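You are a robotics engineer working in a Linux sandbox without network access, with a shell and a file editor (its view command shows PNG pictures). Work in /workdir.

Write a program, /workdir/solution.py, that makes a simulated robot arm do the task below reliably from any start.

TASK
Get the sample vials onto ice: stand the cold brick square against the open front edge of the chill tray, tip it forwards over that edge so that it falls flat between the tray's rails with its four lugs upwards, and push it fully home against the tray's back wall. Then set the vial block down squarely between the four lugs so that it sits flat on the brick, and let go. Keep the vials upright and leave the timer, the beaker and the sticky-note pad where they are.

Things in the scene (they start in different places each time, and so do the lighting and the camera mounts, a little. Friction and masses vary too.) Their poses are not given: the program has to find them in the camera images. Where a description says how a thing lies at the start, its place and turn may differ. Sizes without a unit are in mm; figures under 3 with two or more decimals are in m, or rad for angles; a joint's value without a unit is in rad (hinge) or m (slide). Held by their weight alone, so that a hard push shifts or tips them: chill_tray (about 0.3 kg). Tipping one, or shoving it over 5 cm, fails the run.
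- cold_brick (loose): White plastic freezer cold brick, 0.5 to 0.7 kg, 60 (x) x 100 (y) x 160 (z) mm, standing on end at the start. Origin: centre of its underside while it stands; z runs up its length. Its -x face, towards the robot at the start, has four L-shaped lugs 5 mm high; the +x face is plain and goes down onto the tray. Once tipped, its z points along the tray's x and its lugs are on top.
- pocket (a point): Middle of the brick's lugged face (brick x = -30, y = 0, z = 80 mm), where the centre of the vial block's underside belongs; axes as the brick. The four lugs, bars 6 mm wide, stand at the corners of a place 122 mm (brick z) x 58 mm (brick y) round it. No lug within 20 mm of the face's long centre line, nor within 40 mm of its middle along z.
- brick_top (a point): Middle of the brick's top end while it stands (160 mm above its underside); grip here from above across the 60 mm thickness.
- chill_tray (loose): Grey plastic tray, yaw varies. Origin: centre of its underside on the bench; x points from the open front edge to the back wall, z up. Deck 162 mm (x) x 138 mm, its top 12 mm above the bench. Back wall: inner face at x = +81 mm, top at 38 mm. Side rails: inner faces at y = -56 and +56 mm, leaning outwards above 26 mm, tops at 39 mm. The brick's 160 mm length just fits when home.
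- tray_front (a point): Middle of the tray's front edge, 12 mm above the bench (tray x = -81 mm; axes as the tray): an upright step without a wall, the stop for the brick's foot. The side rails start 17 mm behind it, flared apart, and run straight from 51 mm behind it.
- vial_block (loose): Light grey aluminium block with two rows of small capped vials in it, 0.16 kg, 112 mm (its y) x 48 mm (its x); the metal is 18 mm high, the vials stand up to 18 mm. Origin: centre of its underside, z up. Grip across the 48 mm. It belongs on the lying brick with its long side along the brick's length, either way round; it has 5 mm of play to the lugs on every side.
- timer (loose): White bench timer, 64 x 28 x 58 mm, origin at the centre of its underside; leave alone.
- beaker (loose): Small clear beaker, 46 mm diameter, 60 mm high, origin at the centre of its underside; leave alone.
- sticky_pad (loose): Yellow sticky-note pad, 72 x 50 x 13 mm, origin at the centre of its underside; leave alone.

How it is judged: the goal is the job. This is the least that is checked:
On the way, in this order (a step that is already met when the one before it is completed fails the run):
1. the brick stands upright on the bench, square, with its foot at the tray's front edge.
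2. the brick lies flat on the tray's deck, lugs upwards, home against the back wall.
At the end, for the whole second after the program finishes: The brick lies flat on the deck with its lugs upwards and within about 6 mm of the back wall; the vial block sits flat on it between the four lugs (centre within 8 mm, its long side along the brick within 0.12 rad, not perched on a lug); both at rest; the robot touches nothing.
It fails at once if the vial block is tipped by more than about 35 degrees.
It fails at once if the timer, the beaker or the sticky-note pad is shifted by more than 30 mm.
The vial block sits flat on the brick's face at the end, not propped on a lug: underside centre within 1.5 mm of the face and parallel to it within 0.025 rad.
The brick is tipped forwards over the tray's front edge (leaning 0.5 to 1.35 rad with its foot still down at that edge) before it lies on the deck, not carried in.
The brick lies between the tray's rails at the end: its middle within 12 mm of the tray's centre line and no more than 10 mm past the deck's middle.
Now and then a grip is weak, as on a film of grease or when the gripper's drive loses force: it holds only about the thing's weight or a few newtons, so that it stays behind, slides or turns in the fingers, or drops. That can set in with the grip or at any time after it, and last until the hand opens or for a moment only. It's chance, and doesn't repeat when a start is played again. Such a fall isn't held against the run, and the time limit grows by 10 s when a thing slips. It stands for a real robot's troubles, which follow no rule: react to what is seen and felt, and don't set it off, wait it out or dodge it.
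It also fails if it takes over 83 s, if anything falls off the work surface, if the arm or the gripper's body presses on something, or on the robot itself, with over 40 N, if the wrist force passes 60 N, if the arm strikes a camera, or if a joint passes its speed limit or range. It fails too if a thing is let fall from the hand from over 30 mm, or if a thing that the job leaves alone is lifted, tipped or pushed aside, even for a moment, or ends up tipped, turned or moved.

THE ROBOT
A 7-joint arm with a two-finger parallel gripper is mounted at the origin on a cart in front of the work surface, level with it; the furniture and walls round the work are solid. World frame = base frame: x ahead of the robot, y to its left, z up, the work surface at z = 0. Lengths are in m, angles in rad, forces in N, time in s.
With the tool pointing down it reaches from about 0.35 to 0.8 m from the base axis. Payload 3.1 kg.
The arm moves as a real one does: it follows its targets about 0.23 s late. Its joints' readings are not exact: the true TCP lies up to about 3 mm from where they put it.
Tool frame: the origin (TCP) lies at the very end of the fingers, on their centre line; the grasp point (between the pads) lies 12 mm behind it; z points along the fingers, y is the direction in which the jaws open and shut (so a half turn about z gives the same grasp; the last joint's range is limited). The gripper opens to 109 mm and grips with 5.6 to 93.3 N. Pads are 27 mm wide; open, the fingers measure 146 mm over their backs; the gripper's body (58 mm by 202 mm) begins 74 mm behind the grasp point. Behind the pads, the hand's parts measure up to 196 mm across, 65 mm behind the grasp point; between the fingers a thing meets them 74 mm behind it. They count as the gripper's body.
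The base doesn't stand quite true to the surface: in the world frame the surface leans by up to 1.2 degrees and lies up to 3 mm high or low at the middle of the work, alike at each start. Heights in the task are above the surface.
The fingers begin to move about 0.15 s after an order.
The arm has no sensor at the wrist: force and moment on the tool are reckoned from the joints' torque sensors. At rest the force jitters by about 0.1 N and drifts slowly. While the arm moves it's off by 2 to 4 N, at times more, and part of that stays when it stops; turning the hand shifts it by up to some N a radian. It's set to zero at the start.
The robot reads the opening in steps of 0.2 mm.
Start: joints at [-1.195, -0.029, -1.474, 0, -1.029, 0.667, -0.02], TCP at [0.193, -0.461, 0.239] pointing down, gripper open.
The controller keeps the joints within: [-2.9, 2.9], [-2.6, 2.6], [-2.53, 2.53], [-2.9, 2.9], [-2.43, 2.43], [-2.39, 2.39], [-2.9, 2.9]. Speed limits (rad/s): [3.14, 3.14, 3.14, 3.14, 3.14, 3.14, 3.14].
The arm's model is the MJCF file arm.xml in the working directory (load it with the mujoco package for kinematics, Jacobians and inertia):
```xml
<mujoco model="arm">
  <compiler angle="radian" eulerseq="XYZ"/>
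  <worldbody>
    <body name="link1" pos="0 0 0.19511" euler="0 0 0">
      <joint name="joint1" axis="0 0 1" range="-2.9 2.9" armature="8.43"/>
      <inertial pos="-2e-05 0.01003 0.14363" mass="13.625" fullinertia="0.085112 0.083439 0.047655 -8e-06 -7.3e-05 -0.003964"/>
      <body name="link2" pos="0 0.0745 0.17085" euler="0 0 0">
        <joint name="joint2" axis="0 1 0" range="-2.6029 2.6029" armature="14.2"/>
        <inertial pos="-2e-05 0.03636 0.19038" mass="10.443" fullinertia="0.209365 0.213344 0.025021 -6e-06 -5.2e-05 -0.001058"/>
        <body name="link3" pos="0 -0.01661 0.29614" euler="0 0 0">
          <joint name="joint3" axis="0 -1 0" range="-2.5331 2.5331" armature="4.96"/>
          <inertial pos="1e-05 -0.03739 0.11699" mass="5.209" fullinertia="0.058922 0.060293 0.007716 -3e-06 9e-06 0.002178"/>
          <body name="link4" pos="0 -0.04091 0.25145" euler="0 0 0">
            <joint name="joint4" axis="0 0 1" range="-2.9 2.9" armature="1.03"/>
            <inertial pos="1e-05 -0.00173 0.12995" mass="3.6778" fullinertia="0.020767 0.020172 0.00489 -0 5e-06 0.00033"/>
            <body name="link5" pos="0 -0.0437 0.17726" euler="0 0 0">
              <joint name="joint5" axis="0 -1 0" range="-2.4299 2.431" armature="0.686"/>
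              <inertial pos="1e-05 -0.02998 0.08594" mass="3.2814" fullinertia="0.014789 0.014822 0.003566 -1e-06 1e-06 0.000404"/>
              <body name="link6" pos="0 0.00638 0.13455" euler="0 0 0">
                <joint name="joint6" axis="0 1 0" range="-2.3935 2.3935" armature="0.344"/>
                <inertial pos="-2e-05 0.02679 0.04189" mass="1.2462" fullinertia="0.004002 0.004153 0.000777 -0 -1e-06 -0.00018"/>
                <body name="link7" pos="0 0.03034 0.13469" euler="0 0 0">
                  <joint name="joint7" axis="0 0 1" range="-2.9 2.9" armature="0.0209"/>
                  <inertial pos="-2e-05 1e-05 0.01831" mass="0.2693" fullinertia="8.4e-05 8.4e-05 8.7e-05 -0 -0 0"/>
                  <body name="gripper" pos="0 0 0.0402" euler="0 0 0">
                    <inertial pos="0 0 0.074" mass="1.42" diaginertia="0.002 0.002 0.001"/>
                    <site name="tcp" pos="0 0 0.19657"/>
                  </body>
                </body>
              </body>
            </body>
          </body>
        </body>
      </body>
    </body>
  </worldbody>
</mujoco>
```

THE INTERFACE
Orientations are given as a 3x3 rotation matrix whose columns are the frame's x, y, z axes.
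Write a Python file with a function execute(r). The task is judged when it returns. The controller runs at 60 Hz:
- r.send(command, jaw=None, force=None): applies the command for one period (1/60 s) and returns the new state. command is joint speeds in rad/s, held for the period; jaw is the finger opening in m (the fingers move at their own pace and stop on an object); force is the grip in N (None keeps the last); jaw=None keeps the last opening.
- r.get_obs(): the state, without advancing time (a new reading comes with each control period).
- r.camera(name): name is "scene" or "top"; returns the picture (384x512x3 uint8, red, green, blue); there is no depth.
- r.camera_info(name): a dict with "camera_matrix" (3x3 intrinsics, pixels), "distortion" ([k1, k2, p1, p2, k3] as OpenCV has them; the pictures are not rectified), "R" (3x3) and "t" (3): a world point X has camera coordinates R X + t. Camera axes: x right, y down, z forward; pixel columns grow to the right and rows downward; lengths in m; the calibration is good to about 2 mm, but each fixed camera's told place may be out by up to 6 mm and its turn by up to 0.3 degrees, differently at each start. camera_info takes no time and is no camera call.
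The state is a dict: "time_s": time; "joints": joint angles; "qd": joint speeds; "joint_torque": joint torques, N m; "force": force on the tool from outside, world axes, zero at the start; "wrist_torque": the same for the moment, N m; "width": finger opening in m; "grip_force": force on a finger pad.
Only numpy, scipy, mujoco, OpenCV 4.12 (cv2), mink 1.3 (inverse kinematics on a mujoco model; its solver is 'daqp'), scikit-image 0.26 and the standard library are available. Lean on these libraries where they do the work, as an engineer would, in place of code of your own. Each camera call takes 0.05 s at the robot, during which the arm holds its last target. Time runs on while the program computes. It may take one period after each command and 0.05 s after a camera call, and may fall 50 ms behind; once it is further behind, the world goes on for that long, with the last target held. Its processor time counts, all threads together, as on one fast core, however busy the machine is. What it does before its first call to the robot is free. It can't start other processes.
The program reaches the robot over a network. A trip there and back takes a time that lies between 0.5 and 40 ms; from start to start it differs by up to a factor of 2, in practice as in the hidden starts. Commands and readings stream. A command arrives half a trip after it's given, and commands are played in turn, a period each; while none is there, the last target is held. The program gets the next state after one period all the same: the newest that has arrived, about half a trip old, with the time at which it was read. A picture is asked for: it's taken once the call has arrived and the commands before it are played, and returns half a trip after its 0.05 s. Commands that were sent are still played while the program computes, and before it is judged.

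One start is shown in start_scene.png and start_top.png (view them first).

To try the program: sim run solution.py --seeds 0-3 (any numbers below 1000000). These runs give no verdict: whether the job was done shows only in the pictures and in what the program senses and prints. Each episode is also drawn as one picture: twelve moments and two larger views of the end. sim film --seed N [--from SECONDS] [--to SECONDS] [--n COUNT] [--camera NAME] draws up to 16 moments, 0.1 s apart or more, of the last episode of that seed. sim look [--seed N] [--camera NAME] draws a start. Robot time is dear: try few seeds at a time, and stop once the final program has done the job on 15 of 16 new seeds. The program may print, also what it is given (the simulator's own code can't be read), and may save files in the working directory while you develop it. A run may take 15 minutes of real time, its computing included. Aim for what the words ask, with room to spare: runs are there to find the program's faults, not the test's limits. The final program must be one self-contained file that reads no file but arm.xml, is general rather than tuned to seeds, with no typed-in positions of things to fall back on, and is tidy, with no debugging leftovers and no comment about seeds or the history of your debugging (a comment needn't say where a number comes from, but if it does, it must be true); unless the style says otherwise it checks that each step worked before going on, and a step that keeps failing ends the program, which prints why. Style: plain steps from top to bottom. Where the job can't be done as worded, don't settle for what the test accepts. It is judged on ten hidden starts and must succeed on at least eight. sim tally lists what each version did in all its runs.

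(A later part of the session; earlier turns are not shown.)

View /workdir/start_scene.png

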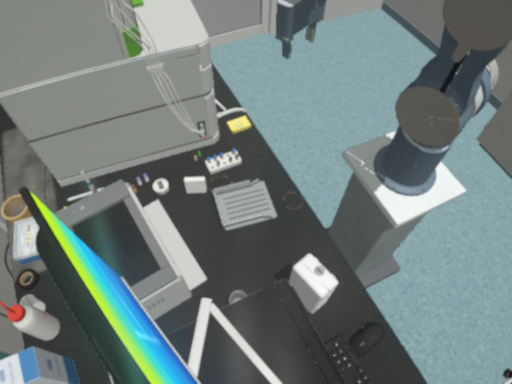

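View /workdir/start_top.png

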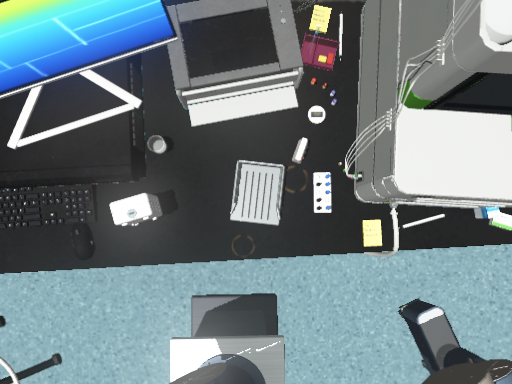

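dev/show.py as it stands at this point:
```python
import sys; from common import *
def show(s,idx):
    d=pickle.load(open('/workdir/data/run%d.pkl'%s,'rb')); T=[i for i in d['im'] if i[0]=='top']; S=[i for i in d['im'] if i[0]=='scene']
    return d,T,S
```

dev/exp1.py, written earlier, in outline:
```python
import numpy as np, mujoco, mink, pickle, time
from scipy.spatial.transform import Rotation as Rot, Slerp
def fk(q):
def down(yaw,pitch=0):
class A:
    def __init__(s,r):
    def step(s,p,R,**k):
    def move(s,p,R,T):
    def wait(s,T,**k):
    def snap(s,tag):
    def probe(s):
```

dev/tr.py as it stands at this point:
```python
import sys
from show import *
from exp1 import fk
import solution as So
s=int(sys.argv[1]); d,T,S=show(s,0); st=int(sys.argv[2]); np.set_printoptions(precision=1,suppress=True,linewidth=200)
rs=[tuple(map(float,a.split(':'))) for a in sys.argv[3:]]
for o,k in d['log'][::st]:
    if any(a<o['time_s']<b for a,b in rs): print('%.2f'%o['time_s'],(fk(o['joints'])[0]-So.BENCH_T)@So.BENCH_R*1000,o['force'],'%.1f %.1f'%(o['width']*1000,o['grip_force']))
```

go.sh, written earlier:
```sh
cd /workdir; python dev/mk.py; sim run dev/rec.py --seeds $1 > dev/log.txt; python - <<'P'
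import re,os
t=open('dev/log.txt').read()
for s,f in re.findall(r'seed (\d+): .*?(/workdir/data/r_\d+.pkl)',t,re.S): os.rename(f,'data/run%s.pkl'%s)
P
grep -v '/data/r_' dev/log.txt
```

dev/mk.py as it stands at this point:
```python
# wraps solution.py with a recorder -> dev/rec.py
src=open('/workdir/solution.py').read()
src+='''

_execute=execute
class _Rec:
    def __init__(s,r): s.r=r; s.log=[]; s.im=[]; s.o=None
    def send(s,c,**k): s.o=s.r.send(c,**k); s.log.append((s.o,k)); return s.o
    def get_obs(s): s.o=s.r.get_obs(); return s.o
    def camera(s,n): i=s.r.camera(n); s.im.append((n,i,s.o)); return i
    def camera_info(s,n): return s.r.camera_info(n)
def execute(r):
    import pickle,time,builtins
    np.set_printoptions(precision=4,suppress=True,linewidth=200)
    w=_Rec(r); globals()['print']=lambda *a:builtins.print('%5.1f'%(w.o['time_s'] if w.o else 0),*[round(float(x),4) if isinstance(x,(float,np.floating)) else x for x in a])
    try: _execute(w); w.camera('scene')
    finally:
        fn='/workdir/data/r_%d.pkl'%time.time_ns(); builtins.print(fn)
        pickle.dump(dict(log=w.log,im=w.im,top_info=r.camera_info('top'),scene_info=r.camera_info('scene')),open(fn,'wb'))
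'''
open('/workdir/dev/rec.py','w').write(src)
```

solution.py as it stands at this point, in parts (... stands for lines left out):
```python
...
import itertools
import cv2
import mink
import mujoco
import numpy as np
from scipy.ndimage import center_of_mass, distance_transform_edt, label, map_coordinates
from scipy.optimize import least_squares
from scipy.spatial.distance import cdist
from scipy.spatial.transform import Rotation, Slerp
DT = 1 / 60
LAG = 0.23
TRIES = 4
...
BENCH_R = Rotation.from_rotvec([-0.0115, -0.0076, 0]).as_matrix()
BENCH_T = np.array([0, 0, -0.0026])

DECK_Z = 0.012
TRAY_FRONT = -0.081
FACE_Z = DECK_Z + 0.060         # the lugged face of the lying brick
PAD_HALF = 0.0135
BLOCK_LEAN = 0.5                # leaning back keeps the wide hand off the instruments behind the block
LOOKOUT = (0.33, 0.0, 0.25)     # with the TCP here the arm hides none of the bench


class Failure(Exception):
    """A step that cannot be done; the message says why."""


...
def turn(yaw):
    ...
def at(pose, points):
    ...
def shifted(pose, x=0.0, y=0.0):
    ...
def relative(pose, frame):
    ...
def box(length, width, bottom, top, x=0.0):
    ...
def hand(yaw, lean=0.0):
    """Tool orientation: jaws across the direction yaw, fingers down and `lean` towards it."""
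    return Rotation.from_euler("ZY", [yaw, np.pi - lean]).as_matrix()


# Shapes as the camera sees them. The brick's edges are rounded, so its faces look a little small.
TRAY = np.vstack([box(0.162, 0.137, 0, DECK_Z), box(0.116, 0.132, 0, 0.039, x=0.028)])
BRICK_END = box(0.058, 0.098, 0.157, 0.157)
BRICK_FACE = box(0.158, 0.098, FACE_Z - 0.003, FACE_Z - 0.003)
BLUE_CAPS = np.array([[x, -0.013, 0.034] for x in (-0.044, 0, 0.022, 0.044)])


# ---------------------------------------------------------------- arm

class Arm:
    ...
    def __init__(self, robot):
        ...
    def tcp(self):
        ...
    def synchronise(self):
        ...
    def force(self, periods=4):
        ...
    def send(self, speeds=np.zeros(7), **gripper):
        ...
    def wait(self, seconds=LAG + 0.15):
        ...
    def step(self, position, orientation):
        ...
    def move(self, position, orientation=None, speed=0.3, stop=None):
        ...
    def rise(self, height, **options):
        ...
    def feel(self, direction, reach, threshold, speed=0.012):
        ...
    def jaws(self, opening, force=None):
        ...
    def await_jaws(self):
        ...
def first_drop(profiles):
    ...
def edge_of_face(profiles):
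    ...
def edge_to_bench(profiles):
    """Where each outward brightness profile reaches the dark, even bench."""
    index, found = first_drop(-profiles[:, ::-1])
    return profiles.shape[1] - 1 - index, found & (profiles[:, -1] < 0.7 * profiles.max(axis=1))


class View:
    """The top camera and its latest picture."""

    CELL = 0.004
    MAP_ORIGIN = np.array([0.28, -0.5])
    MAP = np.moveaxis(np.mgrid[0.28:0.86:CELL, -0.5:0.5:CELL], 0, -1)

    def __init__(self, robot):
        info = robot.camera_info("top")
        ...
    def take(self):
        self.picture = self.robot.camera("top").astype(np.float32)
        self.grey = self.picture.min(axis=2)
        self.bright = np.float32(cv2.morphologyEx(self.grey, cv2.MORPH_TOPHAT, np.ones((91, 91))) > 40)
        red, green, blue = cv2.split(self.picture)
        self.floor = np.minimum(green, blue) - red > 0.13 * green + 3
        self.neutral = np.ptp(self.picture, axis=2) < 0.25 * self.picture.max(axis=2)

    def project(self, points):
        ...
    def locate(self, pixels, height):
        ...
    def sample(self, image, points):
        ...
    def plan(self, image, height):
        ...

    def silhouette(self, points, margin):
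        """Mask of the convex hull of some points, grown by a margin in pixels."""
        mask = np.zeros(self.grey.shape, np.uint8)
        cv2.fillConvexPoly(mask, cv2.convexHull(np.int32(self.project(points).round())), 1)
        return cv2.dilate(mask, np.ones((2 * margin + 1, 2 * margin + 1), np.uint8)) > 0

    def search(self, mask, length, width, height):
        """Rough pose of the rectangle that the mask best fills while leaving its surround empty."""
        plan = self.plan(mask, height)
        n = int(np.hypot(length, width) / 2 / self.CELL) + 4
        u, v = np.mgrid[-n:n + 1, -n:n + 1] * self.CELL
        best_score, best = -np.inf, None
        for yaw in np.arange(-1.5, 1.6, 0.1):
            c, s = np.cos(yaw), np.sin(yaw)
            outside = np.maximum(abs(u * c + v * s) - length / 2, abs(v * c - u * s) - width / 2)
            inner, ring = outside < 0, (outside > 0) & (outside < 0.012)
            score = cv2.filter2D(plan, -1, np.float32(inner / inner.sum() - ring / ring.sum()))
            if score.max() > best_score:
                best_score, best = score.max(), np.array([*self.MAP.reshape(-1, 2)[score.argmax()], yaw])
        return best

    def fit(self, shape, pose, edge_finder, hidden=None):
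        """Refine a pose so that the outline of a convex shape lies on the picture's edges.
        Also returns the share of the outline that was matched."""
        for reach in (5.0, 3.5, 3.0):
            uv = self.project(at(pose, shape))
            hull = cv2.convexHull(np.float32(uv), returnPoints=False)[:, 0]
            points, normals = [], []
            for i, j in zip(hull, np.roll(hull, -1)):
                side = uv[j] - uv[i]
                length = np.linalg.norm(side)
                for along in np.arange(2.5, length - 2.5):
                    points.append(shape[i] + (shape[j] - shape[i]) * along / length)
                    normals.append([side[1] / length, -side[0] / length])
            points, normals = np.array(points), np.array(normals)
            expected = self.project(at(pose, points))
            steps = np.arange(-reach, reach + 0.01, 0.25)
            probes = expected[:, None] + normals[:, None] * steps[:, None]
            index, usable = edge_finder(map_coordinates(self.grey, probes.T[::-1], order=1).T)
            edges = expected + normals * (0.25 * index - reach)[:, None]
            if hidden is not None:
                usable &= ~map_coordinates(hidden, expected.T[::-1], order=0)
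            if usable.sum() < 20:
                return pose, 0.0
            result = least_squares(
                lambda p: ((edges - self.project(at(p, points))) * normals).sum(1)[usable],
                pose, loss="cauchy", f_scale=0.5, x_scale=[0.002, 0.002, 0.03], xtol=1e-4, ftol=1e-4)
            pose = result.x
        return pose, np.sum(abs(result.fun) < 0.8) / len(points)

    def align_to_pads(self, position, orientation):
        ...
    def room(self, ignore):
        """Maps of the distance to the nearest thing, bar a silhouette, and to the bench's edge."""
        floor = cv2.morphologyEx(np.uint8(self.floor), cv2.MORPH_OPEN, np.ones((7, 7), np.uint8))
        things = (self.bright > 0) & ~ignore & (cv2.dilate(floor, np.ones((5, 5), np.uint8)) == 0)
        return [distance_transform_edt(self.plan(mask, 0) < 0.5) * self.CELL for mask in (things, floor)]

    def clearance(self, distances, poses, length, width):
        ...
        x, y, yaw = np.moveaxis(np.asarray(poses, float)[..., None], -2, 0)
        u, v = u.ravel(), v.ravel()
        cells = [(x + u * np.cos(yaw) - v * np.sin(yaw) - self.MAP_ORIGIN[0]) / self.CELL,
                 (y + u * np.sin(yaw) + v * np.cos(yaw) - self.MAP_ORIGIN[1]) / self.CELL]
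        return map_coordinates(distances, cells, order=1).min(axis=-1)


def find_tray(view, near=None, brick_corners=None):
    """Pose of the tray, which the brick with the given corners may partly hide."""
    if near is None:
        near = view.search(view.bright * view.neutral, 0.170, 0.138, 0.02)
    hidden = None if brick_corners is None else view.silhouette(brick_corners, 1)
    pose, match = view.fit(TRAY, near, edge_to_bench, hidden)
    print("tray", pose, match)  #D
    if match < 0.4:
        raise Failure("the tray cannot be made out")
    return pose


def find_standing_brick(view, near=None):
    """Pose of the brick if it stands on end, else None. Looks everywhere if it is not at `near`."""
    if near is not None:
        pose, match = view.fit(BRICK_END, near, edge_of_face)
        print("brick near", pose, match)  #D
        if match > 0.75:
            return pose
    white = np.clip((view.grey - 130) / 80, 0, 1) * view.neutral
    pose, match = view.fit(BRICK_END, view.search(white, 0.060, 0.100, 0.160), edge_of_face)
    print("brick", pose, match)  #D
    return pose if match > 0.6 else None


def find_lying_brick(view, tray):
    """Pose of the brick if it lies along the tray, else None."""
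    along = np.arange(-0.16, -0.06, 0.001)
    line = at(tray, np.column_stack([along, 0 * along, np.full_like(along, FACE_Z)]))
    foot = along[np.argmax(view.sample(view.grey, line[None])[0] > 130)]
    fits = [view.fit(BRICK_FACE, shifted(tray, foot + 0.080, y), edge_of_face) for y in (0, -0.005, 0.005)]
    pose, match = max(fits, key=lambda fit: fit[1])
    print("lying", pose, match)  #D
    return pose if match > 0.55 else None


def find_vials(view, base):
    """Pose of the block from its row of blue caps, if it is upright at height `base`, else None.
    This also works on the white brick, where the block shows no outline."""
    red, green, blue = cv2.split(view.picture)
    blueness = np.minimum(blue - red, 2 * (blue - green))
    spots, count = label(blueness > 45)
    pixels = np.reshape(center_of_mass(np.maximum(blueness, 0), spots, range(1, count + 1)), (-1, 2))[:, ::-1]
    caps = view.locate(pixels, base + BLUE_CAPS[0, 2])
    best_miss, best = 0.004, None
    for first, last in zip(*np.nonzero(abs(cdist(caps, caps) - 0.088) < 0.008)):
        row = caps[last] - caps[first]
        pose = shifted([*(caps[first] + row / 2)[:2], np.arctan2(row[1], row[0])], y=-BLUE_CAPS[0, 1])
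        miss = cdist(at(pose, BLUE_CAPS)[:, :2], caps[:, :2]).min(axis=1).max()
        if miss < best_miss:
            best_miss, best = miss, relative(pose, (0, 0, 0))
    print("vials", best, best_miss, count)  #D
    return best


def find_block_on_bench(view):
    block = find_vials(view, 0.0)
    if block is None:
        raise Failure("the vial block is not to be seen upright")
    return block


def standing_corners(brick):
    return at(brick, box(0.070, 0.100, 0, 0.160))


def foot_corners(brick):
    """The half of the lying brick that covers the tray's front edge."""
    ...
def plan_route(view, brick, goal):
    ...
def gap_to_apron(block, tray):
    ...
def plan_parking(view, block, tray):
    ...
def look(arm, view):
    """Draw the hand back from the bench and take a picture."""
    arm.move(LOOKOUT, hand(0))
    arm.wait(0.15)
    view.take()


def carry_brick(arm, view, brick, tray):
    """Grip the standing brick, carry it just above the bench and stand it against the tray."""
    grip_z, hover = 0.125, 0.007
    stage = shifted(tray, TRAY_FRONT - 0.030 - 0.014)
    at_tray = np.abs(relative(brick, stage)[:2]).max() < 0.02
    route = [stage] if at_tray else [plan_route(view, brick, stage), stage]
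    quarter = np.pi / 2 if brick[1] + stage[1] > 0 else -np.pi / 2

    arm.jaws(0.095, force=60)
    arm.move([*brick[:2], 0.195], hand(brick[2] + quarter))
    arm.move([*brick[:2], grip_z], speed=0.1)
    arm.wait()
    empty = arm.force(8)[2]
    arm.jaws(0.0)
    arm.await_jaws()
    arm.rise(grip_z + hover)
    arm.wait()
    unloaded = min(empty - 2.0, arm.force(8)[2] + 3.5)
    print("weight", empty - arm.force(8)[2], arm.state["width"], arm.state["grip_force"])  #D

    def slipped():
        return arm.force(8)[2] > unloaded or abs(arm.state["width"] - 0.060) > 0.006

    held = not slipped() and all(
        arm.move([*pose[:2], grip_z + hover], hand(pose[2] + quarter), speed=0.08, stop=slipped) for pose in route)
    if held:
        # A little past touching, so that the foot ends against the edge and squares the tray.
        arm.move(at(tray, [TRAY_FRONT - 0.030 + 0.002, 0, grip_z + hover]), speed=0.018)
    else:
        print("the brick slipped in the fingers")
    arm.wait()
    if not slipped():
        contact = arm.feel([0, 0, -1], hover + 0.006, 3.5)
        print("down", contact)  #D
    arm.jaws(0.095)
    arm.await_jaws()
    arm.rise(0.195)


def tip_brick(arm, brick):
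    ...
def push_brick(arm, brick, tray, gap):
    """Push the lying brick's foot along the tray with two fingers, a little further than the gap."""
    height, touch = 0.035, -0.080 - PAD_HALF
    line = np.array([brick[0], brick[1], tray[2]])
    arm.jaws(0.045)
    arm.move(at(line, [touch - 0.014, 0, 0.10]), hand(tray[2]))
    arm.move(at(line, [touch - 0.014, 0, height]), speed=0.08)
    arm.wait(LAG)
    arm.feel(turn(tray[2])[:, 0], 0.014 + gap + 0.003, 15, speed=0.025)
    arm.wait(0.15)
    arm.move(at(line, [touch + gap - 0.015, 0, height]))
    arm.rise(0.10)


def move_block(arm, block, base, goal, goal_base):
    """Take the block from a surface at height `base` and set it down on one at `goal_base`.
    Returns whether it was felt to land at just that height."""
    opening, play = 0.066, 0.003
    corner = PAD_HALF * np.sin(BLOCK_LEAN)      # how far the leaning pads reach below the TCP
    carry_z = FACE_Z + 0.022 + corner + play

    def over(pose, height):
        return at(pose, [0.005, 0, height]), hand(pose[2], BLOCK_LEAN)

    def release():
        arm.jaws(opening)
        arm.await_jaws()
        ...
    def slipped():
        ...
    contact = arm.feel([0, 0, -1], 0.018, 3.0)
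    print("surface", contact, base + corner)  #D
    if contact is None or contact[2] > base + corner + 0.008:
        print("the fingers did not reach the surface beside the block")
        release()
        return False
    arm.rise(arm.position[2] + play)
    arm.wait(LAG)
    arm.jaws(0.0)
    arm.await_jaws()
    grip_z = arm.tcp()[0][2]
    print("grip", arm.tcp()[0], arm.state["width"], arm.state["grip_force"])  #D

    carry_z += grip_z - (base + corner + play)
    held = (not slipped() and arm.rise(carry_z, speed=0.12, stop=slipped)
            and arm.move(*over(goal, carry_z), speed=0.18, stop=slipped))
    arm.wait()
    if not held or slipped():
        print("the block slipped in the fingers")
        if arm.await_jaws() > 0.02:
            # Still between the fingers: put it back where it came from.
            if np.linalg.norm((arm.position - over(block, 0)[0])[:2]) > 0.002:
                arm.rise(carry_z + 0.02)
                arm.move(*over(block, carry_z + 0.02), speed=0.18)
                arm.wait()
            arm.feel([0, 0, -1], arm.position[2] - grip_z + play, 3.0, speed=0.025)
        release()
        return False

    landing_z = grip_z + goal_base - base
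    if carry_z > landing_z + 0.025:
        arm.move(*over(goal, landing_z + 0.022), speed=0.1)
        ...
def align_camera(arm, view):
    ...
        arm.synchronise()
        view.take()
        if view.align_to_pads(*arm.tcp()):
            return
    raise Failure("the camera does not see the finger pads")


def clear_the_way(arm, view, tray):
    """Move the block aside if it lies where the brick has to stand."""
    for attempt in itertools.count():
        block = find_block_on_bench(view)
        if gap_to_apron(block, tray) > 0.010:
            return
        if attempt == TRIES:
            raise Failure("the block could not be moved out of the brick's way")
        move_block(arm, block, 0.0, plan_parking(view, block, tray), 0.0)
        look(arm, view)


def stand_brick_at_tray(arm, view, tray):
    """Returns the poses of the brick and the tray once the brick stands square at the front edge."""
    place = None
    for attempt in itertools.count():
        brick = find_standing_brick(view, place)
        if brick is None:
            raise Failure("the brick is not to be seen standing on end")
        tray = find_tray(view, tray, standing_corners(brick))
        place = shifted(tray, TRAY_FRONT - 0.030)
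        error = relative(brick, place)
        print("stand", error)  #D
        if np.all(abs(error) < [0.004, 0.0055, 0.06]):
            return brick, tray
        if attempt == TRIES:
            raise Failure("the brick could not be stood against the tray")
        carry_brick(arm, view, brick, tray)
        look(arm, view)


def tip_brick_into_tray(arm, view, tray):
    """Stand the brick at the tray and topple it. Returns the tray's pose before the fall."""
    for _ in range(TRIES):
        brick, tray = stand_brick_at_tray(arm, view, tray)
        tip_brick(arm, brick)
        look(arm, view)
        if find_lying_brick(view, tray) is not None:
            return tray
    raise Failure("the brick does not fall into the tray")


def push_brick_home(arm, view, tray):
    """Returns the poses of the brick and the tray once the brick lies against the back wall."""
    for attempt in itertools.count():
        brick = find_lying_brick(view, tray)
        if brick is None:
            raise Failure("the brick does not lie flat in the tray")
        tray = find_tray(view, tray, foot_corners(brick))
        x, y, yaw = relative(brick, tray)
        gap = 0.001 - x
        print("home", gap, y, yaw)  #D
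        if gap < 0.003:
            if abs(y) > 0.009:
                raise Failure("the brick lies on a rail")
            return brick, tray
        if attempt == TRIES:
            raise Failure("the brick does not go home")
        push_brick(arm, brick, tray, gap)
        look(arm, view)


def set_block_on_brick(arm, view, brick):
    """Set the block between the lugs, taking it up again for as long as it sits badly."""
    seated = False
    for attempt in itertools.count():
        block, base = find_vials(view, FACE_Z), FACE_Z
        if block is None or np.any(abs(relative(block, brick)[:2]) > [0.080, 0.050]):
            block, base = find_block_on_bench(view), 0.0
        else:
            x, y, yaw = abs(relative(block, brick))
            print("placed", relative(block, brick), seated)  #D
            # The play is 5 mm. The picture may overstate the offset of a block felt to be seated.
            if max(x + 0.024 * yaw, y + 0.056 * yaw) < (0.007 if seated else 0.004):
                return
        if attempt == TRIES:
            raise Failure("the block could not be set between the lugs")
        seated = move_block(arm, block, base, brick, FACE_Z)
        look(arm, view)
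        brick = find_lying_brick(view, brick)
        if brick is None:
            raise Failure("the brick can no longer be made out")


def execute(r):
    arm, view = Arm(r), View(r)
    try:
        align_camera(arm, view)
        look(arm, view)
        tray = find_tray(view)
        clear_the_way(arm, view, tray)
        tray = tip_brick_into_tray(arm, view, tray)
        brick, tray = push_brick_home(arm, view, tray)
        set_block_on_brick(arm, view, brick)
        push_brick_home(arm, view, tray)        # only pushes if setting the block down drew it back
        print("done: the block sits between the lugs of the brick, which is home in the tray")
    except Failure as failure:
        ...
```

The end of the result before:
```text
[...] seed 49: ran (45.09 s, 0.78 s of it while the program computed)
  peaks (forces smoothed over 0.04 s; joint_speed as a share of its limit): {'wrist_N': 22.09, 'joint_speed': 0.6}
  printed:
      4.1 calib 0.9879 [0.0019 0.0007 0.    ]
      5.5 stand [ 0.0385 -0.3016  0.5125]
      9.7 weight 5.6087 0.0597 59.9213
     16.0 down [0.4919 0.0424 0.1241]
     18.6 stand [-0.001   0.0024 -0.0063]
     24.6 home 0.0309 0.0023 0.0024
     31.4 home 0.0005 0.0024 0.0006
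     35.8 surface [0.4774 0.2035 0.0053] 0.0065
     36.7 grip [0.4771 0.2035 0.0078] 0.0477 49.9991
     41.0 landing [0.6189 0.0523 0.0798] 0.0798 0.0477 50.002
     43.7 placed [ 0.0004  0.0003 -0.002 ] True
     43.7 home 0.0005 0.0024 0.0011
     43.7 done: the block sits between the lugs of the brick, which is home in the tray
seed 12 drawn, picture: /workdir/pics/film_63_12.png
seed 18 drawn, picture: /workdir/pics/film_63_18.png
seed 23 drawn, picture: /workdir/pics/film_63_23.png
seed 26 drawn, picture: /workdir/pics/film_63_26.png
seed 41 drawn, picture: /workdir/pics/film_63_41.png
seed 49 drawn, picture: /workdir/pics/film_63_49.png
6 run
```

```bash
cd /workdir; export PYTHONPATH=$PYTHONPATH:/workdir:/workdir/dev; sed -n '/^seed 18: /,/^seed 23: /p' dev/log.txt; python - <<'E'
from show import *
d,T,S=show(18,0)
save('pics/z3.png',np.hstack([cv2.resize(T[-1][1][170:320,170:320],None,fx=6,fy=6,interpolation=cv2.INTER_CUBIC),cv2.resize(S[-1][1][120:270,200:350],None,fx=6,fy=6,interpolation=cv2.INTER_CUBIC)]))
E
```

View /workdir/pics/z3.png

```text
seed 18: ran (19.64 s, 0.88 s of it while the program computed)
  peaks (forces smoothed over 0.04 s; joint_speed as a share of its limit): {'wrist_N': 9.18, 'joint_speed': 0.6}
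  printed:
      4.1 calib 0.9827 [ 0.0024  0.0063 -0.    ]
      5.7 tray [ 0.5039 -0.0559 -0.2075] 0.9896
      5.7 vials [ 0.5025 -0.2168  0.1417] 0.0006 17
      5.7 brick [0.4807 0.2118 0.1295] 0.9327
      5.7 tray [ 0.5039 -0.0559 -0.2074] 0.9896
      5.7 stand [0.0332 0.2573 0.3369]
      5.7 route [ 0.3862  0.0608 -0.2074] 0.0098 0.0176
      9.8 weight 4.6145 0.0597 59.9399
     15.5 down [ 0.3978 -0.0334  0.1243]
     18.0 brick near [ 0.3975 -0.0318 -0.2389] 0.5981
     18.0 brick [ 0.2816  0.1129 -1.4415] 0.4444
     18.0 stopped: the brick is not to be seen standing on end
    /workdir/data/r_1799216600583345629.pkl
seed 23: ran (45.62 s, 0.85 s of it while the program computed)
```

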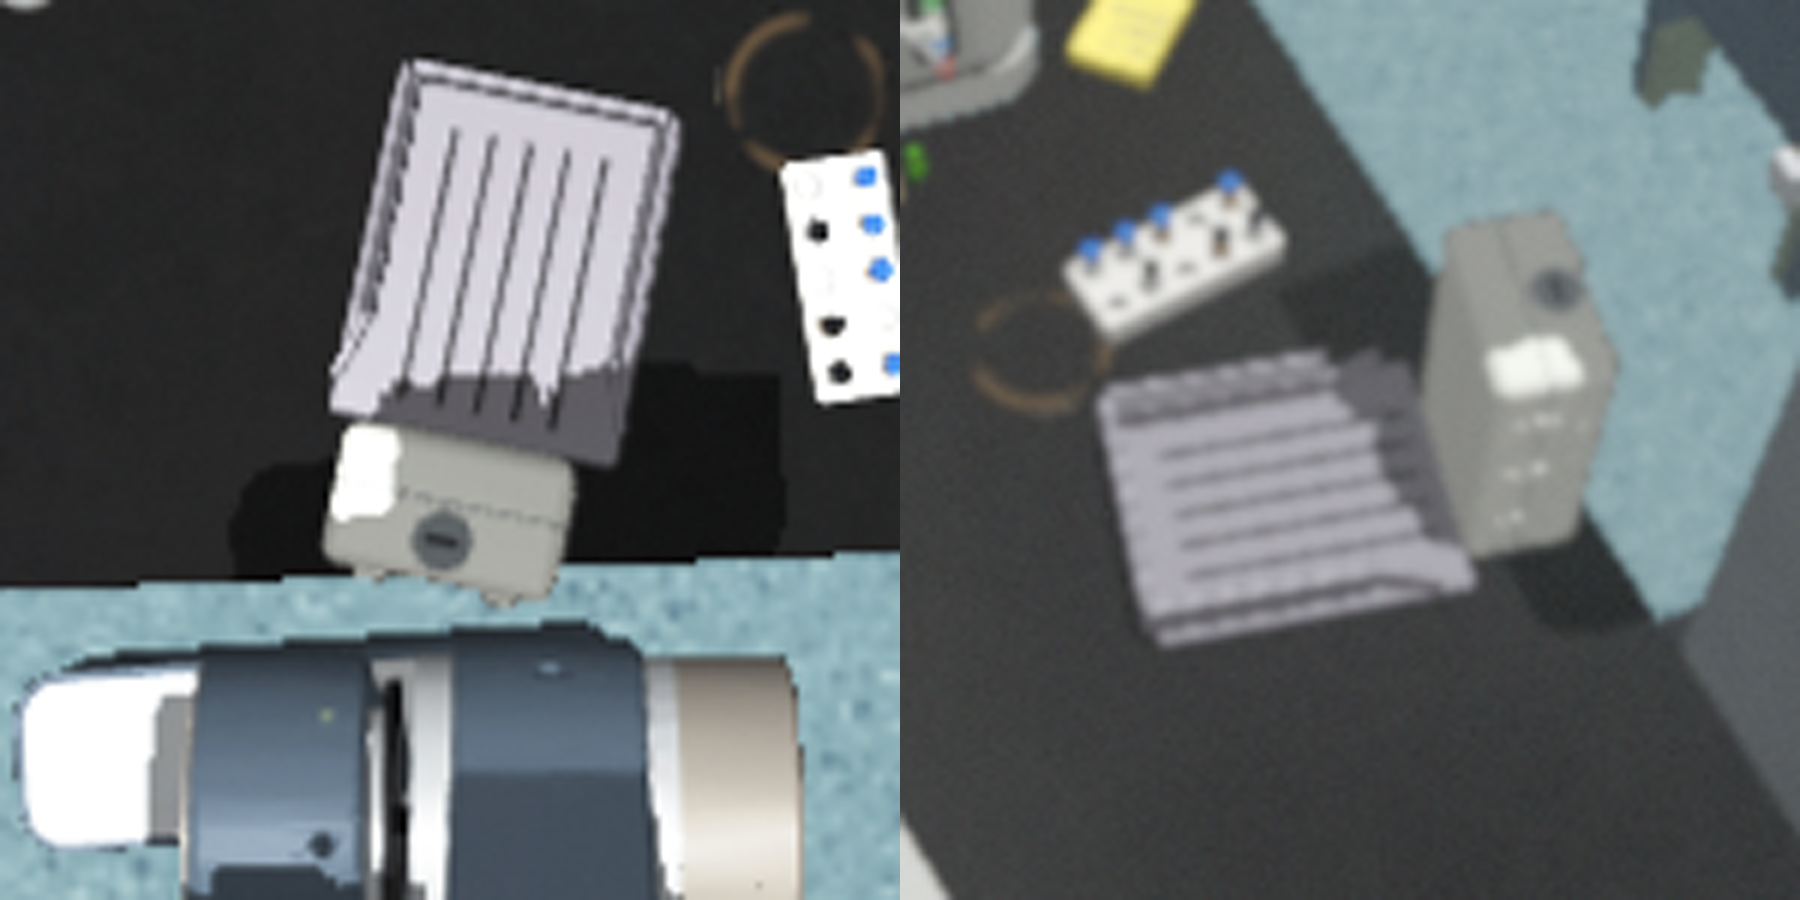

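```bash
cd /workdir; export PYTHONPATH=$PYTHONPATH:/workdir:/workdir/dev; python - <<'E'
from show import *
from exp1 import fk
for s in (8,1,37,12,18,23,26,41,49):
    d,T,S=show(s,0); L=[o for o,k in d['log']]
    m=[i for i,o in enumerate(L) if abs(o['width']-.0597)<.001 and o['grip_force']>50]
    F=np.convolve([o['force'][2] for o in L],np.ones(8)/8)[m[0]+60:m[-1]-80]
    print(s,F[:3].mean().round(1),(F.max()-F[0]).round(1),(F.min()-F[0]).round(1))
E
python - <<'E'
s=open('solution.py').read()
def rep(a,b):
    global s
    assert a in s,a
    s=s.replace(a,b)
rep("LOOKOUT = (0.33, 0.0, 0.25) ","LOOKOUT = (0.31, 0.0, 0.25) ")
a=s.index('def find_tray'); b=s.index('def find_lying_brick')
s=s[:a]+'''def find_tray(view, near=None, brick_corners=None):
    """Pose of the tray, else None. The brick with the given corners may hide part of it."""
    if near is None:
        near = view.search(view.bright * view.neutral, 0.170, 0.138, 0.02)
    hidden = None if brick_corners is None else view.silhouette(brick_corners, 1)
    pose, match = view.fit(TRAY, near, edge_to_bench, hidden)
    print("tray", pose, match)  #D
    return pose if match > 0.6 else None


def standing_brick_at(view, near):
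    """Pose of the brick if it stands on end within a centimetre or so of `near`, else None."""
    pose, match = view.fit(BRICK_END, near, edge_of_face)
    print("brick", pose, match)  #D
    return pose if match > 0.65 else None


def find_standing_brick(view, near=None):
    """Pose of the brick if it stands on end, else None. Looks everywhere if it is not at `near`."""
    pose = None if near is None else standing_brick_at(view, near)
    for white in (210, 150):        # in the light, in the shade
        if pose is None:
            mask = np.clip(1 + (view.grey - white) / 60, 0, 1) * view.neutral
            pose = standing_brick_at(view, view.search(mask, 0.060, 0.100, 0.160))
    return pose


'''+s[b:]
rep("return pose if match > 0.55 else None","return pose if match > 0.65 else None")
a=s.index('def find_block_on_bench'); b=s.index('def standing_corners')
s=s[:a]+s[b:]
rep("def find_vials(view, base):","def find_block(view, base):")
rep('''    arm.wait(0.15)
    view.take()

''','''    arm.wait(LAG)
    view.take()


def see(arm, view, what, find, *hints):
    """Find a thing in the latest picture. As the arm's shadow can spoil that, look again with
    the arm off to either side before giving up."""
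    found = find(view, *hints)
    for side in (-1, 1):
        if found is None:
            arm.move([0.20, 0.32 * side, 0.25], hand(side))
            arm.wait(LAG)
            view.take()
            arm.move(LOOKOUT, hand(0))
            found = find(view, *hints)
    if found is None:
        raise Failure(f"{what} is not to be seen")
    return found

''')
a=s.index('def clear_the_way')
s=s[:a]+'''def clear_the_way(arm, view, tray):
    """Move the block aside if it lies where the brick has to stand."""
    for attempt in itertools.count():
        block = see(arm, view, "an upright block", find_block, 0.0)
        if gap_to_apron(block, tray) > 0.010:
            return
        if attempt == TRIES:
            raise Failure("the block could not be moved out of the brick's way")
        move_block(arm, block, 0.0, plan_parking(view, block, tray), 0.0)
        look(arm, view)


def stand_brick_at_tray(arm, view, tray):
    """Returns the poses of the brick and the tray once the brick stands square at the front edge."""
    place = None
    for attempt in itertools.count():
        brick = see(arm, view, "a standing brick", find_standing_brick, place)
        tray = see(arm, view, "the tray", find_tray, tray, standing_corners(brick))
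        place = shifted(tray, TRAY_FRONT - 0.030)
        print("stand", relative(brick, place))  #D
        if np.all(abs(relative(brick, place)) < [0.004, 0.0055, 0.06]):
            return brick, tray
        if attempt == TRIES:
            raise Failure("the brick could not be stood against the tray")
        carry_brick(arm, view, brick, tray)
        look(arm, view)


def tip_brick_into_tray(arm, view, tray):
    """Stand the brick at the tray and topple it. Returns the tray's pose before the fall."""
    for _ in range(TRIES):
        brick, tray = stand_brick_at_tray(arm, view, tray)
        tip_brick(arm, brick)
        look(arm, view)
        if standing_brick_at(view, brick) is None:
            return tray
    raise Failure("the brick does not topple")


def push_brick_home(arm, view, tray):
    """Returns the poses of the brick and the tray once the brick lies against the back wall."""
    for attempt in itertools.count():
        brick = see(arm, view, "a brick lying in the tray", find_lying_brick, tray)
        tray = see(arm, view, "the tray", find_tray, tray, foot_corners(brick))
        x, y, _ = relative(brick, tray)
        gap = 0.001 - x
        print("home", gap, y)  #D
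        if gap < 0.003:
            if abs(y) > 0.009:
                raise Failure("the brick lies on a rail")
            return brick, tray
        if attempt == TRIES:
            raise Failure("the brick does not go home")
        push_brick(arm, brick, tray, gap)
        look(arm, view)


def set_block_on_brick(arm, view, brick):
    """Set the block between the lugs, taking it up again for as long as it sits badly."""
    seated = False
    for attempt in itertools.count():
        block, base = find_block(view, FACE_Z), FACE_Z
        if block is None or np.any(abs(relative(block, brick)[:2]) > [0.080, 0.050]):
            block, base = see(arm, view, "an upright block", find_block, 0.0), 0.0
        else:
            x, y, yaw = abs(relative(block, brick))
            print("placed", relative(block, brick), seated)  #D
            # The play is 5 mm. The picture may overstate the offset of a block felt to be seated.
            if max(x + 0.024 * yaw, y + 0.056 * yaw) < (0.007 if seated else 0.004):
                return
        if attempt == TRIES:
            raise Failure("the block could not be set between the lugs")
        seated = move_block(arm, block, base, brick, FACE_Z)
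        look(arm, view)
        brick = see(arm, view, "a brick lying in the tray", find_lying_brick, brick)


def execute(r):
    arm, view = Arm(r), View(r)
    try:
        align_camera(arm, view)
        look(arm, view)
        tray = see(arm, view, "the tray", find_tray)
        clear_the_way(arm, view, tray)
        tray = tip_brick_into_tray(arm, view, tray)
        brick, tray = push_brick_home(arm, view, tray)
        set_block_on_brick(arm, view, brick)
        push_brick_home(arm, view, tray)        # only pushes if setting the block down drew it back
        print("done: the block sits between the lugs of the brick, which is home in the tray")
    except Failure as failure:
        print("stopped:", failure)
'''
rep('''    unloaded = min(empty - 2.0, arm.force(8)[2] + 3.5)
''','''    loaded = arm.force(8)[2]
''')
rep("arm.force(8)[2] > unloaded or","arm.force(8)[2] > loaded + 3.2 or")
rep("held = not slipped() and all(","held = empty - loaded > 2.5 and all(")
rep('''    if not slipped():
        contact = arm.feel([0, 0, -1], hover + 0.006, 3.5)''','''    if empty - arm.force(8)[2] > 2.0:
        contact = arm.feel([0, 0, -1], hover + 0.006, 3.5)''')
open('solution.py','w').write(s)

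s=open('dev/mk.py').read()
rep("src+='''","import os\nsrc+='\\n_INJ=%s\\n'%os.environ.get('INJ','[]')\nsrc+='''")
rep("    def send(s,c,**k): s.o=s.r.send(c,**k); s.log.append((s.o,k)); return s.o","""    grips=0; t0=None; hit=False; over=None
    def send(s,c,**k):
        # fault injection: (grip number, seconds after grip, duration) slackens the jaws
        if k.get('jaw') is not None:
            s.over=None
            if k['jaw']>0: s.t0=None
            s.want=k['jaw']
        if s.t0 is None and s.o['grip_force']>30 and s.o['width']>.03 and s.want==0: s.t0=s.o['time_s']; s.grips+=1; s.hit=False
        for g,after,dur in _INJ:
            if s.t0 is not None and g==s.grips and not s.hit and s.o['time_s']>s.t0+after:
                s.hit=True; s.over=s.o['time_s']+dur; k=dict(jaw=s.o['width']+.002); print('INJECT')
        if s.over and s.o['time_s']>s.over: s.over=None; k=dict(jaw=0.)
        s.o=s.r.send(c,**k); s.log.append((s.o,k)); return s.o""")
open('dev/mk.py','w').write(s)
E
INJ='[(1,2.5,0.6),(3,1.6,0.5)]' bash dev/go.sh 18,20 | grep -v -E ' (vials|route) '
```

```text
8 -6.1 1.5 -0.4
1 -6.4 0.6 -1.1
37 -5.1 0.4 -1.2
12 -7.4 1.3 -0.5
18 -4.6 0.0 -1.8
23 -4.8 0.5 -1.1
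26 -7.2 1.2 -0.9
41 -6.9 2.4 -0.1
49 -6.3 1.2 -0.8
seed 18: ran (41.2 s, 1.23 s of it while the program computed)
  peaks (forces smoothed over 0.04 s; joint_speed as a share of its limit): {'wrist_N': 5.76, 'joint_speed': 0.59}
  printed:
      4.1 calib 0.9827 [ 0.0024  0.0063 -0.    ]
      5.8 tray [ 0.5039 -0.0559 -0.2077] 0.9948
      5.8 brick [0.4807 0.2118 0.1295] 0.9327
      5.8 tray [ 0.5039 -0.0559 -0.2078] 0.9948
      5.8 stand [0.0331 0.2572 0.3372]
      9.9 weight 4.3638 0.0597 59.9756
     11.8 INJECT
     12.1 the brick slipped in the fingers
     15.0 brick [ 0.3953 -0.033  -0.2078] 0.0
     15.0 brick [ 0.3906  0.0701 -0.2297] 0.6981
     15.0 tray [ 0.5039 -0.0559 -0.2077] 0.9948
     15.0 stand [-0.0258  0.0999 -0.0219]
     18.5 weight 4.2535 0.0597 60.0001
     22.1 down [ 0.3976 -0.0333  0.1247]
     24.7 brick [ 0.3992 -0.0332 -0.1962] 0.6449
     24.7 brick [ 0.7785 -0.146   0.1682] 0.5
     24.7 brick [ 0.4985 -0.2095 -1.4379] 0.3333
     28.2 brick [ 0.3987 -0.0337 -0.204 ] 0.8879
     28.2 tray [ 0.5075 -0.0564 -0.2036] 0.7772
     28.2 stand [-0.0002  0.0003 -0.0004]
     33.6 brick [ 0.3987 -0.0337 -0.204 ] 0.0
     33.6 lying [ 0.4398 -0.0419 -0.1976] 0.4509
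     36.7 lying [ 0.44   -0.0419 -0.196 ] 0.4451
     39.9 lying [ 0.44   -0.042  -0.1961] 0.4566
     39.9 stopped: a brick lying in the tray is not to be seen
seed 20: ran (14.71 s, 1.44 s of it while the program computed)
  peaks (forces smoothed over 0.04 s; joint_speed as a share of its limit): {'wrist_N': 1.73, 'joint_speed': 0.39}
  printed:
      4.1 calib 0.9894 [-0.0016 -0.0047  0.    ]
      5.8 tray [0.5724 0.0064 0.0131] 0.9896
      5.8 brick [0.4871 0.2264 0.3734] 0.4112
      5.8 brick [ 0.4915 -0.1869  1.2444] 0.2788
      9.4 brick [0.4889 0.2278 0.5541] 0.5234
      9.4 brick [ 0.4913 -0.187   1.2422] 0.25
     12.9 brick [ 0.784  -0.1455  0.1716] 0.5
     12.9 brick [ 0.4913 -0.1869  1.242 ] 0.25
     12.9 stopped: a standing brick is not to be seen
seed 18 drawn, picture: /workdir/pics/film_65_18.png
seed 20 drawn, picture: /workdir/pics/film_65_20.png
2 run
```

```bash
cd /workdir; export PYTHONPATH=$PYTHONPATH:/workdir:/workdir/dev; python - <<'E'
from show import *
d,T,S=show(18,0)
z=lambda i:cv2.resize(i,None,fx=5,fy=5,interpolation=cv2.INTER_CUBIC)
a=np.hstack([z(T[-3][1][160:280,180:300]),z(T[-1][1][160:280,180:300]),z(S[-1][1][130:250,210:330])])
d,T,S=show(20,0)
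b=np.hstack([z(T[k][1][160:280,80:200]) for k in (-3,-2,-1)])
save('pics/z3.png',np.vstack([a,b]))
E
python dev/tr.py 18 6 29.5:32.5
```

View /workdir/pics/z3.png

```text
29.59 [337.8 -21.2 151.7] [-0.4 -0.6 -0.6] 0.4 0.0
29.69 [339.2 -21.4 149.6] [-0.2 -1.4 -0.9] 0.4 0.0
29.79 [340.5 -21.6 148.6] [ 0.4 -2.   0.5] 0.4 0.0
29.89 [341.2 -21.9 147.2] [-0.9 -1.4 -0.1] 0.4 0.0
29.99 [344.5 -22.5 147.1] [ 1.2 -2.2 -1.2] 0.4 0.0
30.09 [347.9 -23.2 147.3] [-0.3 -2.4 -0.3] 0.4 0.0
30.19 [351.4 -24.  147.2] [-0.2 -1.5 -0.2] 0.4 0.0
30.29 [355.5 -24.8 147.2] [-1.2 -1.6  0.1] 0.4 0.4
30.39 [359.3 -25.6 147. ] [-2.8 -1.6  1. ] 0.4 0.9
30.49 [365.6 -26.8 147.1] [ 0.7 -1.6  0.9] 0.4 0.7
30.59 [371.4 -28.  147.1] [-1.7 -2.1  1.7] 0.4 0.7
30.69 [377.5 -29.2 147.1] [-1.3 -1.4  1. ] 0.4 0.6
30.79 [383.6 -30.5 147.1] [-1.6 -0.8  1.8] 0.4 0.5
30.89 [389.7 -31.7 147.1] [-0.5 -2.7  1.5] 0.4 0.4
30.99 [395.7 -32.9 147. ] [-0.4 -2.  -1. ] 0.4 0.3
31.09 [401.4 -34.1 147. ] [-0.3 -3.5  0.5] 0.4 0.2
31.19 [406.9 -35.2 147. ] [-0.  -1.8  0.6] 0.4 0.1
31.29 [411.8 -36.2 146.9] [ 0.2 -2.   0.4] 0.4 0.0
31.39 [416.3 -37.2 147. ] [-0.7 -2.3 -1.7] 0.4 0.0
31.49 [420.2 -38.  147. ] [-0.2 -2.2  0.3] 0.4 0.0
31.59 [423.5 -38.6 147. ] [ 0.5 -1.3  0.9] 0.4 0.0
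31.69 [426.  -39.2 147. ] [ 0.1 -1.7  0.8] 0.4 0.0
31.79 [427.8 -39.5 147. ] [-1.  -2.  -0.4] 0.4 0.0
31.89 [428.8 -39.8 147. ] [-0.9 -1.1  0. ] 0.4 0.0
31.99 [429.3 -39.8 147.1] [-1.3 -1.2 -0.2] 0.4 0.0
32.09 [429.5 -39.9 147.1] [-0.9 -1.3 -0. ] 0.4 0.0
32.19 [429.6 -39.9 147.2] [-0.8 -1.3 -0.1] 0.4 0.0
32.29 [429.7 -39.9 147.1] [-1.1 -0.8 -0.1] 0.4 0.0
32.39 [429.7 -39.9 147.1] [-0.8 -0.9 -0.1] 0.4 0.0
32.49 [429.7 -39.9 147.1] [-1.3 -1.  -0.1] 0.4 0.0
```

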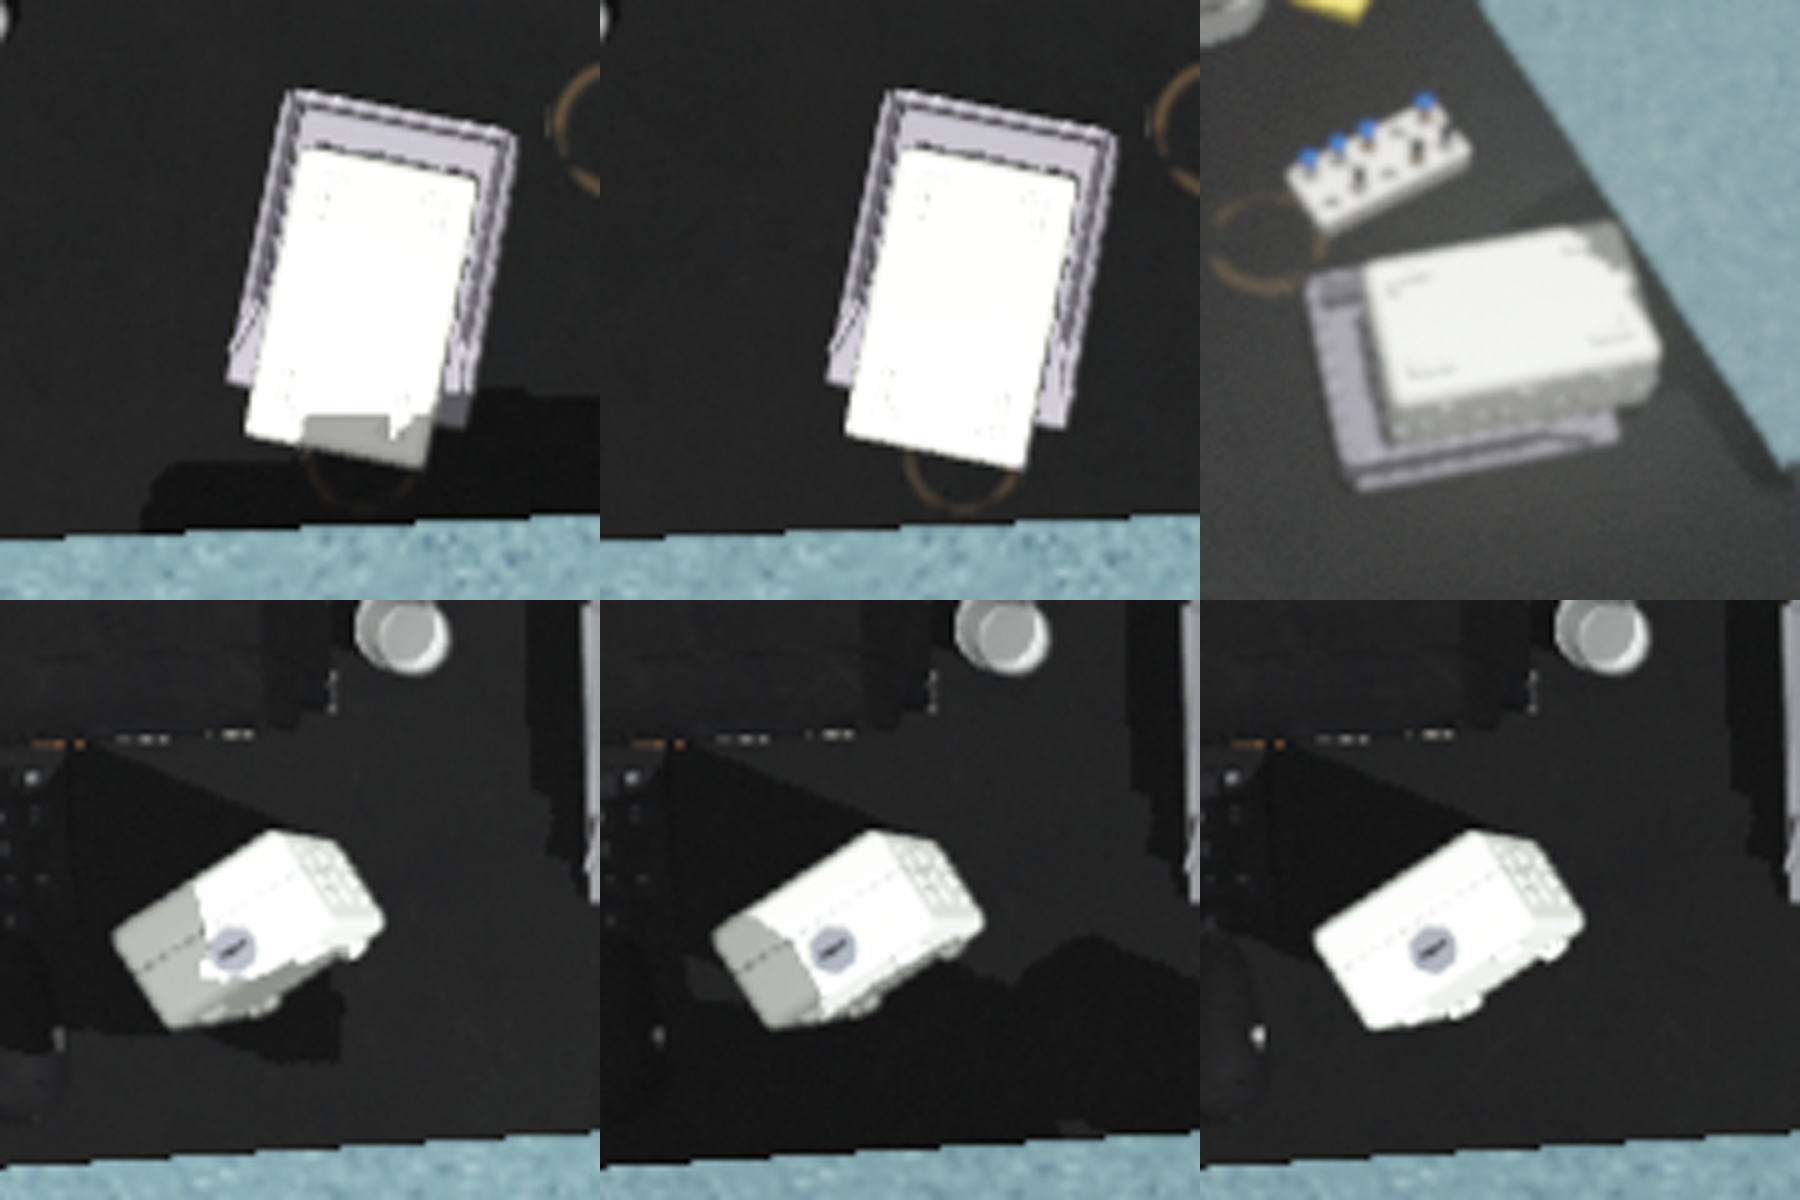

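```bash
cd /workdir; export PYTHONPATH=$PYTHONPATH:/workdir:/workdir/dev; python - <<'E'
s=open('solution.py').read()
def rep(a,b):
    global s
    assert a in s,a
    s=s.replace(a,b)
a=s.index('    def search(self'); b=s.index('    def fit(self')
s=s[:a]+'''    def search(self, length, width, height):
        """Rough pose of the light, colourless rectangle whose four sides show best."""
        layers = np.dstack([self.plan(self.grey, height), self.plan(self.bright & self.neutral, height)])
        a, b = round(length / 2 / self.CELL), round(width / 2 / self.CELL)
        size = max(layers.shape)
        best_score, best = -np.inf, None
        for yaw in np.arange(-1.5, 1.55, 0.075):
            to_map = turn(yaw)[:2]
            to_map[:, 2] = np.array(layers.shape[:2]) / 2 - to_map[:, :2] @ [size / 2, size / 2]
            grey, light = cv2.split(cv2.warpAffine(layers, to_map[::-1][:, [1, 0, 2]], (size, size),
                                                   flags=cv2.INTER_LINEAR | cv2.WARP_INVERSE_MAP))
            score = 0
            for axis, half, side in ((0, a, (2 * b + 1, 1)), (1, b, (1, 2 * a + 1))):
                rise = (np.roll(grey, -1, axis) - np.roll(grey, 1, axis)) / 30
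                for sign in (1, -1):
                    score += np.roll(cv2.blur(np.clip(sign * rise, 0, 1), side), sign * half, axis)
            score *= cv2.blur(light, (2 * b - 1, 2 * a - 1)) ** 2
            if score.max() > best_score:
                cell = to_map @ [*np.unravel_index(score.argmax(), score.shape), 1]
                best_score, best = score.max(), np.array([*(self.MAP_ORIGIN + cell * self.CELL), yaw])
        return best

'''+s[b:]
rep("CELL = 0.004","CELL = 0.003")
rep("self.bright = np.float32(cv2.morphologyEx(self.grey, cv2.MORPH_TOPHAT, np.ones((91, 91))) > 40)","self.bright = cv2.morphologyEx(self.grey, cv2.MORPH_TOPHAT, np.ones((91, 91))) > 30")
rep("(self.bright > 0) &","self.bright &")
rep("view.search(view.bright * view.neutral, 0.170, 0.138, 0.02)","shifted(view.search(0.168, 0.137, 0.025), -0.003)")
a=s.index('def standing_brick_at'); b=s.index('def find_lying_brick')
s=s[:a]+'''def standing_brick_at(view, near):
    """Pose of the brick if it stands on end within a centimetre or so of `near`, else None."""
    pose, match = view.fit(BRICK_END, near, edge_of_face)
    if match < 0.8:     # side light can make the top end merge with the sides
        pose, match = max((pose, match), view.fit(BRICK, pose, edge_to_bench), key=lambda fit: fit[1])
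    print("brick", pose, match)  #D
    return pose if match > 0.65 else None


def find_standing_brick(view, near=None):
    """Pose of the brick if it stands on end, else None. Looks everywhere if it is not at `near`."""
    pose = None if near is None else standing_brick_at(view, near)
    return standing_brick_at(view, view.search(0.060, 0.100, 0.160)) if pose is None else pose


'''+s[b:]
rep("BRICK_END = ","BRICK = box(0.059, 0.099, 0.003, 0.157)\nBRICK_END = ")
rep('''    along = np.arange(-0.16, -0.06, 0.001)
''','''    along = np.arange(-0.070, -0.160, -0.001)
''')
rep("foot = along[np.argmax(view.sample(view.grey, line[None])[0] > 130)]","foot = along[np.argmax(view.sample((view.grey < 110) | view.floor, line[None])[0] > 0.5)]")
rep('''    """Grip the standing brick, carry it just above the bench and stand it against the tray."""''','''    """Grip the standing brick, carry it just above the bench and stand it against the tray.
    Returns the pose at which it was let go."""''')
rep('''    arm.await_jaws()
    arm.rise(0.195)
''','''    arm.await_jaws()
    arm.rise(0.195)
    return np.array([*arm.position[:2], np.arctan2(-arm.orientation[0, 1], arm.orientation[1, 1]) - quarter])
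''')
rep('''    place = None
    for attempt in itertools.count():
        brick = see(arm, view, "a standing brick", find_standing_brick, place)''','''    expected = None
    for attempt in itertools.count():
        brick = see(arm, view, "a standing brick", find_standing_brick, expected)''')
rep("        carry_brick(arm, view, brick, tray)","        expected = carry_brick(arm, view, brick, tray)")
open('solution.py','w').write(s)
E
cat > dev/t5.py <<'E'
from show import *
import solution as So, time, glob,re
np.set_printoptions(precision=4,suppress=True,linewidth=200)
class F:
    def __init__(s,d,i): s.d=d; s.i=i
    def camera(s,n): return s.i
    def camera_info(s,n): return s.d[n+'_info']
out=[]; So.print=lambda *a:out.append(a)
M=[]
for s in range(50):
    d=load(s); v=So.View(F(d,d['top'][0])); t=time.process_time(); v.take(); tr=So.find_tray(v); m=out[-1][2]; b=So.find_standing_brick(v); M.append([m,out[-1][2],time.process_time()-t])
    if b is None or tr is None: print('FAIL',s,out[-2:]); continue
    r=v.search(.06,.1,.16); e=So.relative(r,b)
    if abs(e[:2]).max()>.004 or abs(e[2])>.06: print(s,'rough err',e)
    if So.gap_to_apron(So.find_block(v,0),tr)>.01: So.plan_route(v,b,So.shifted(tr,-.125)); M[-1].append(out[-1][2])
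    else: M[-1].append(1)
print(np.sort(M,0)[:4],np.mean(M,0))
for s in sorted(int(re.findall(r'\d+',f)[0]) for f in glob.glob('data/run*.pkl')):
    d,T,S=show(s,0); v=So.View(F(d,T[1][1])); v.take(); tr=So.find_tray(v); row=[]
    for k in range(1,len(T)):
        v=So.View(F(d,T[k][1])); v.take(); So.find_standing_brick(v); g=out[-1]; So.standing_brick_at(v,So.shifted(tr,-.111)); n=out[-1]; So.find_lying_brick(v,tr); l=out[-1]
        row.append('%.2f/%.2f/%.2f'%(g[2],n[2],l[2]))
    print(s,*row)
E
python dev/t5.py
```

```text
3 rough err [-0.0046  0.0048  0.0189]
Traceback (most recent call last):
  File "/workdir/dev/t5.py", line 15, in <module>
    if So.gap_to_apron(So.find_block(v,0),tr)>.01: So.plan_route(v,b,So.shifted(tr,-.125)); M[-1].append(out[-1][2])
                                                   ~~~~~~~~~~~~~^^^^^^^^^^^^^^^^^^^^^^^^^^
  File "/workdir/solution.py", line 416, in plan_route
    raise Failure("there is no free way for the brick to the tray")
solution.Failure: there is no free way for the brick to the tray
```

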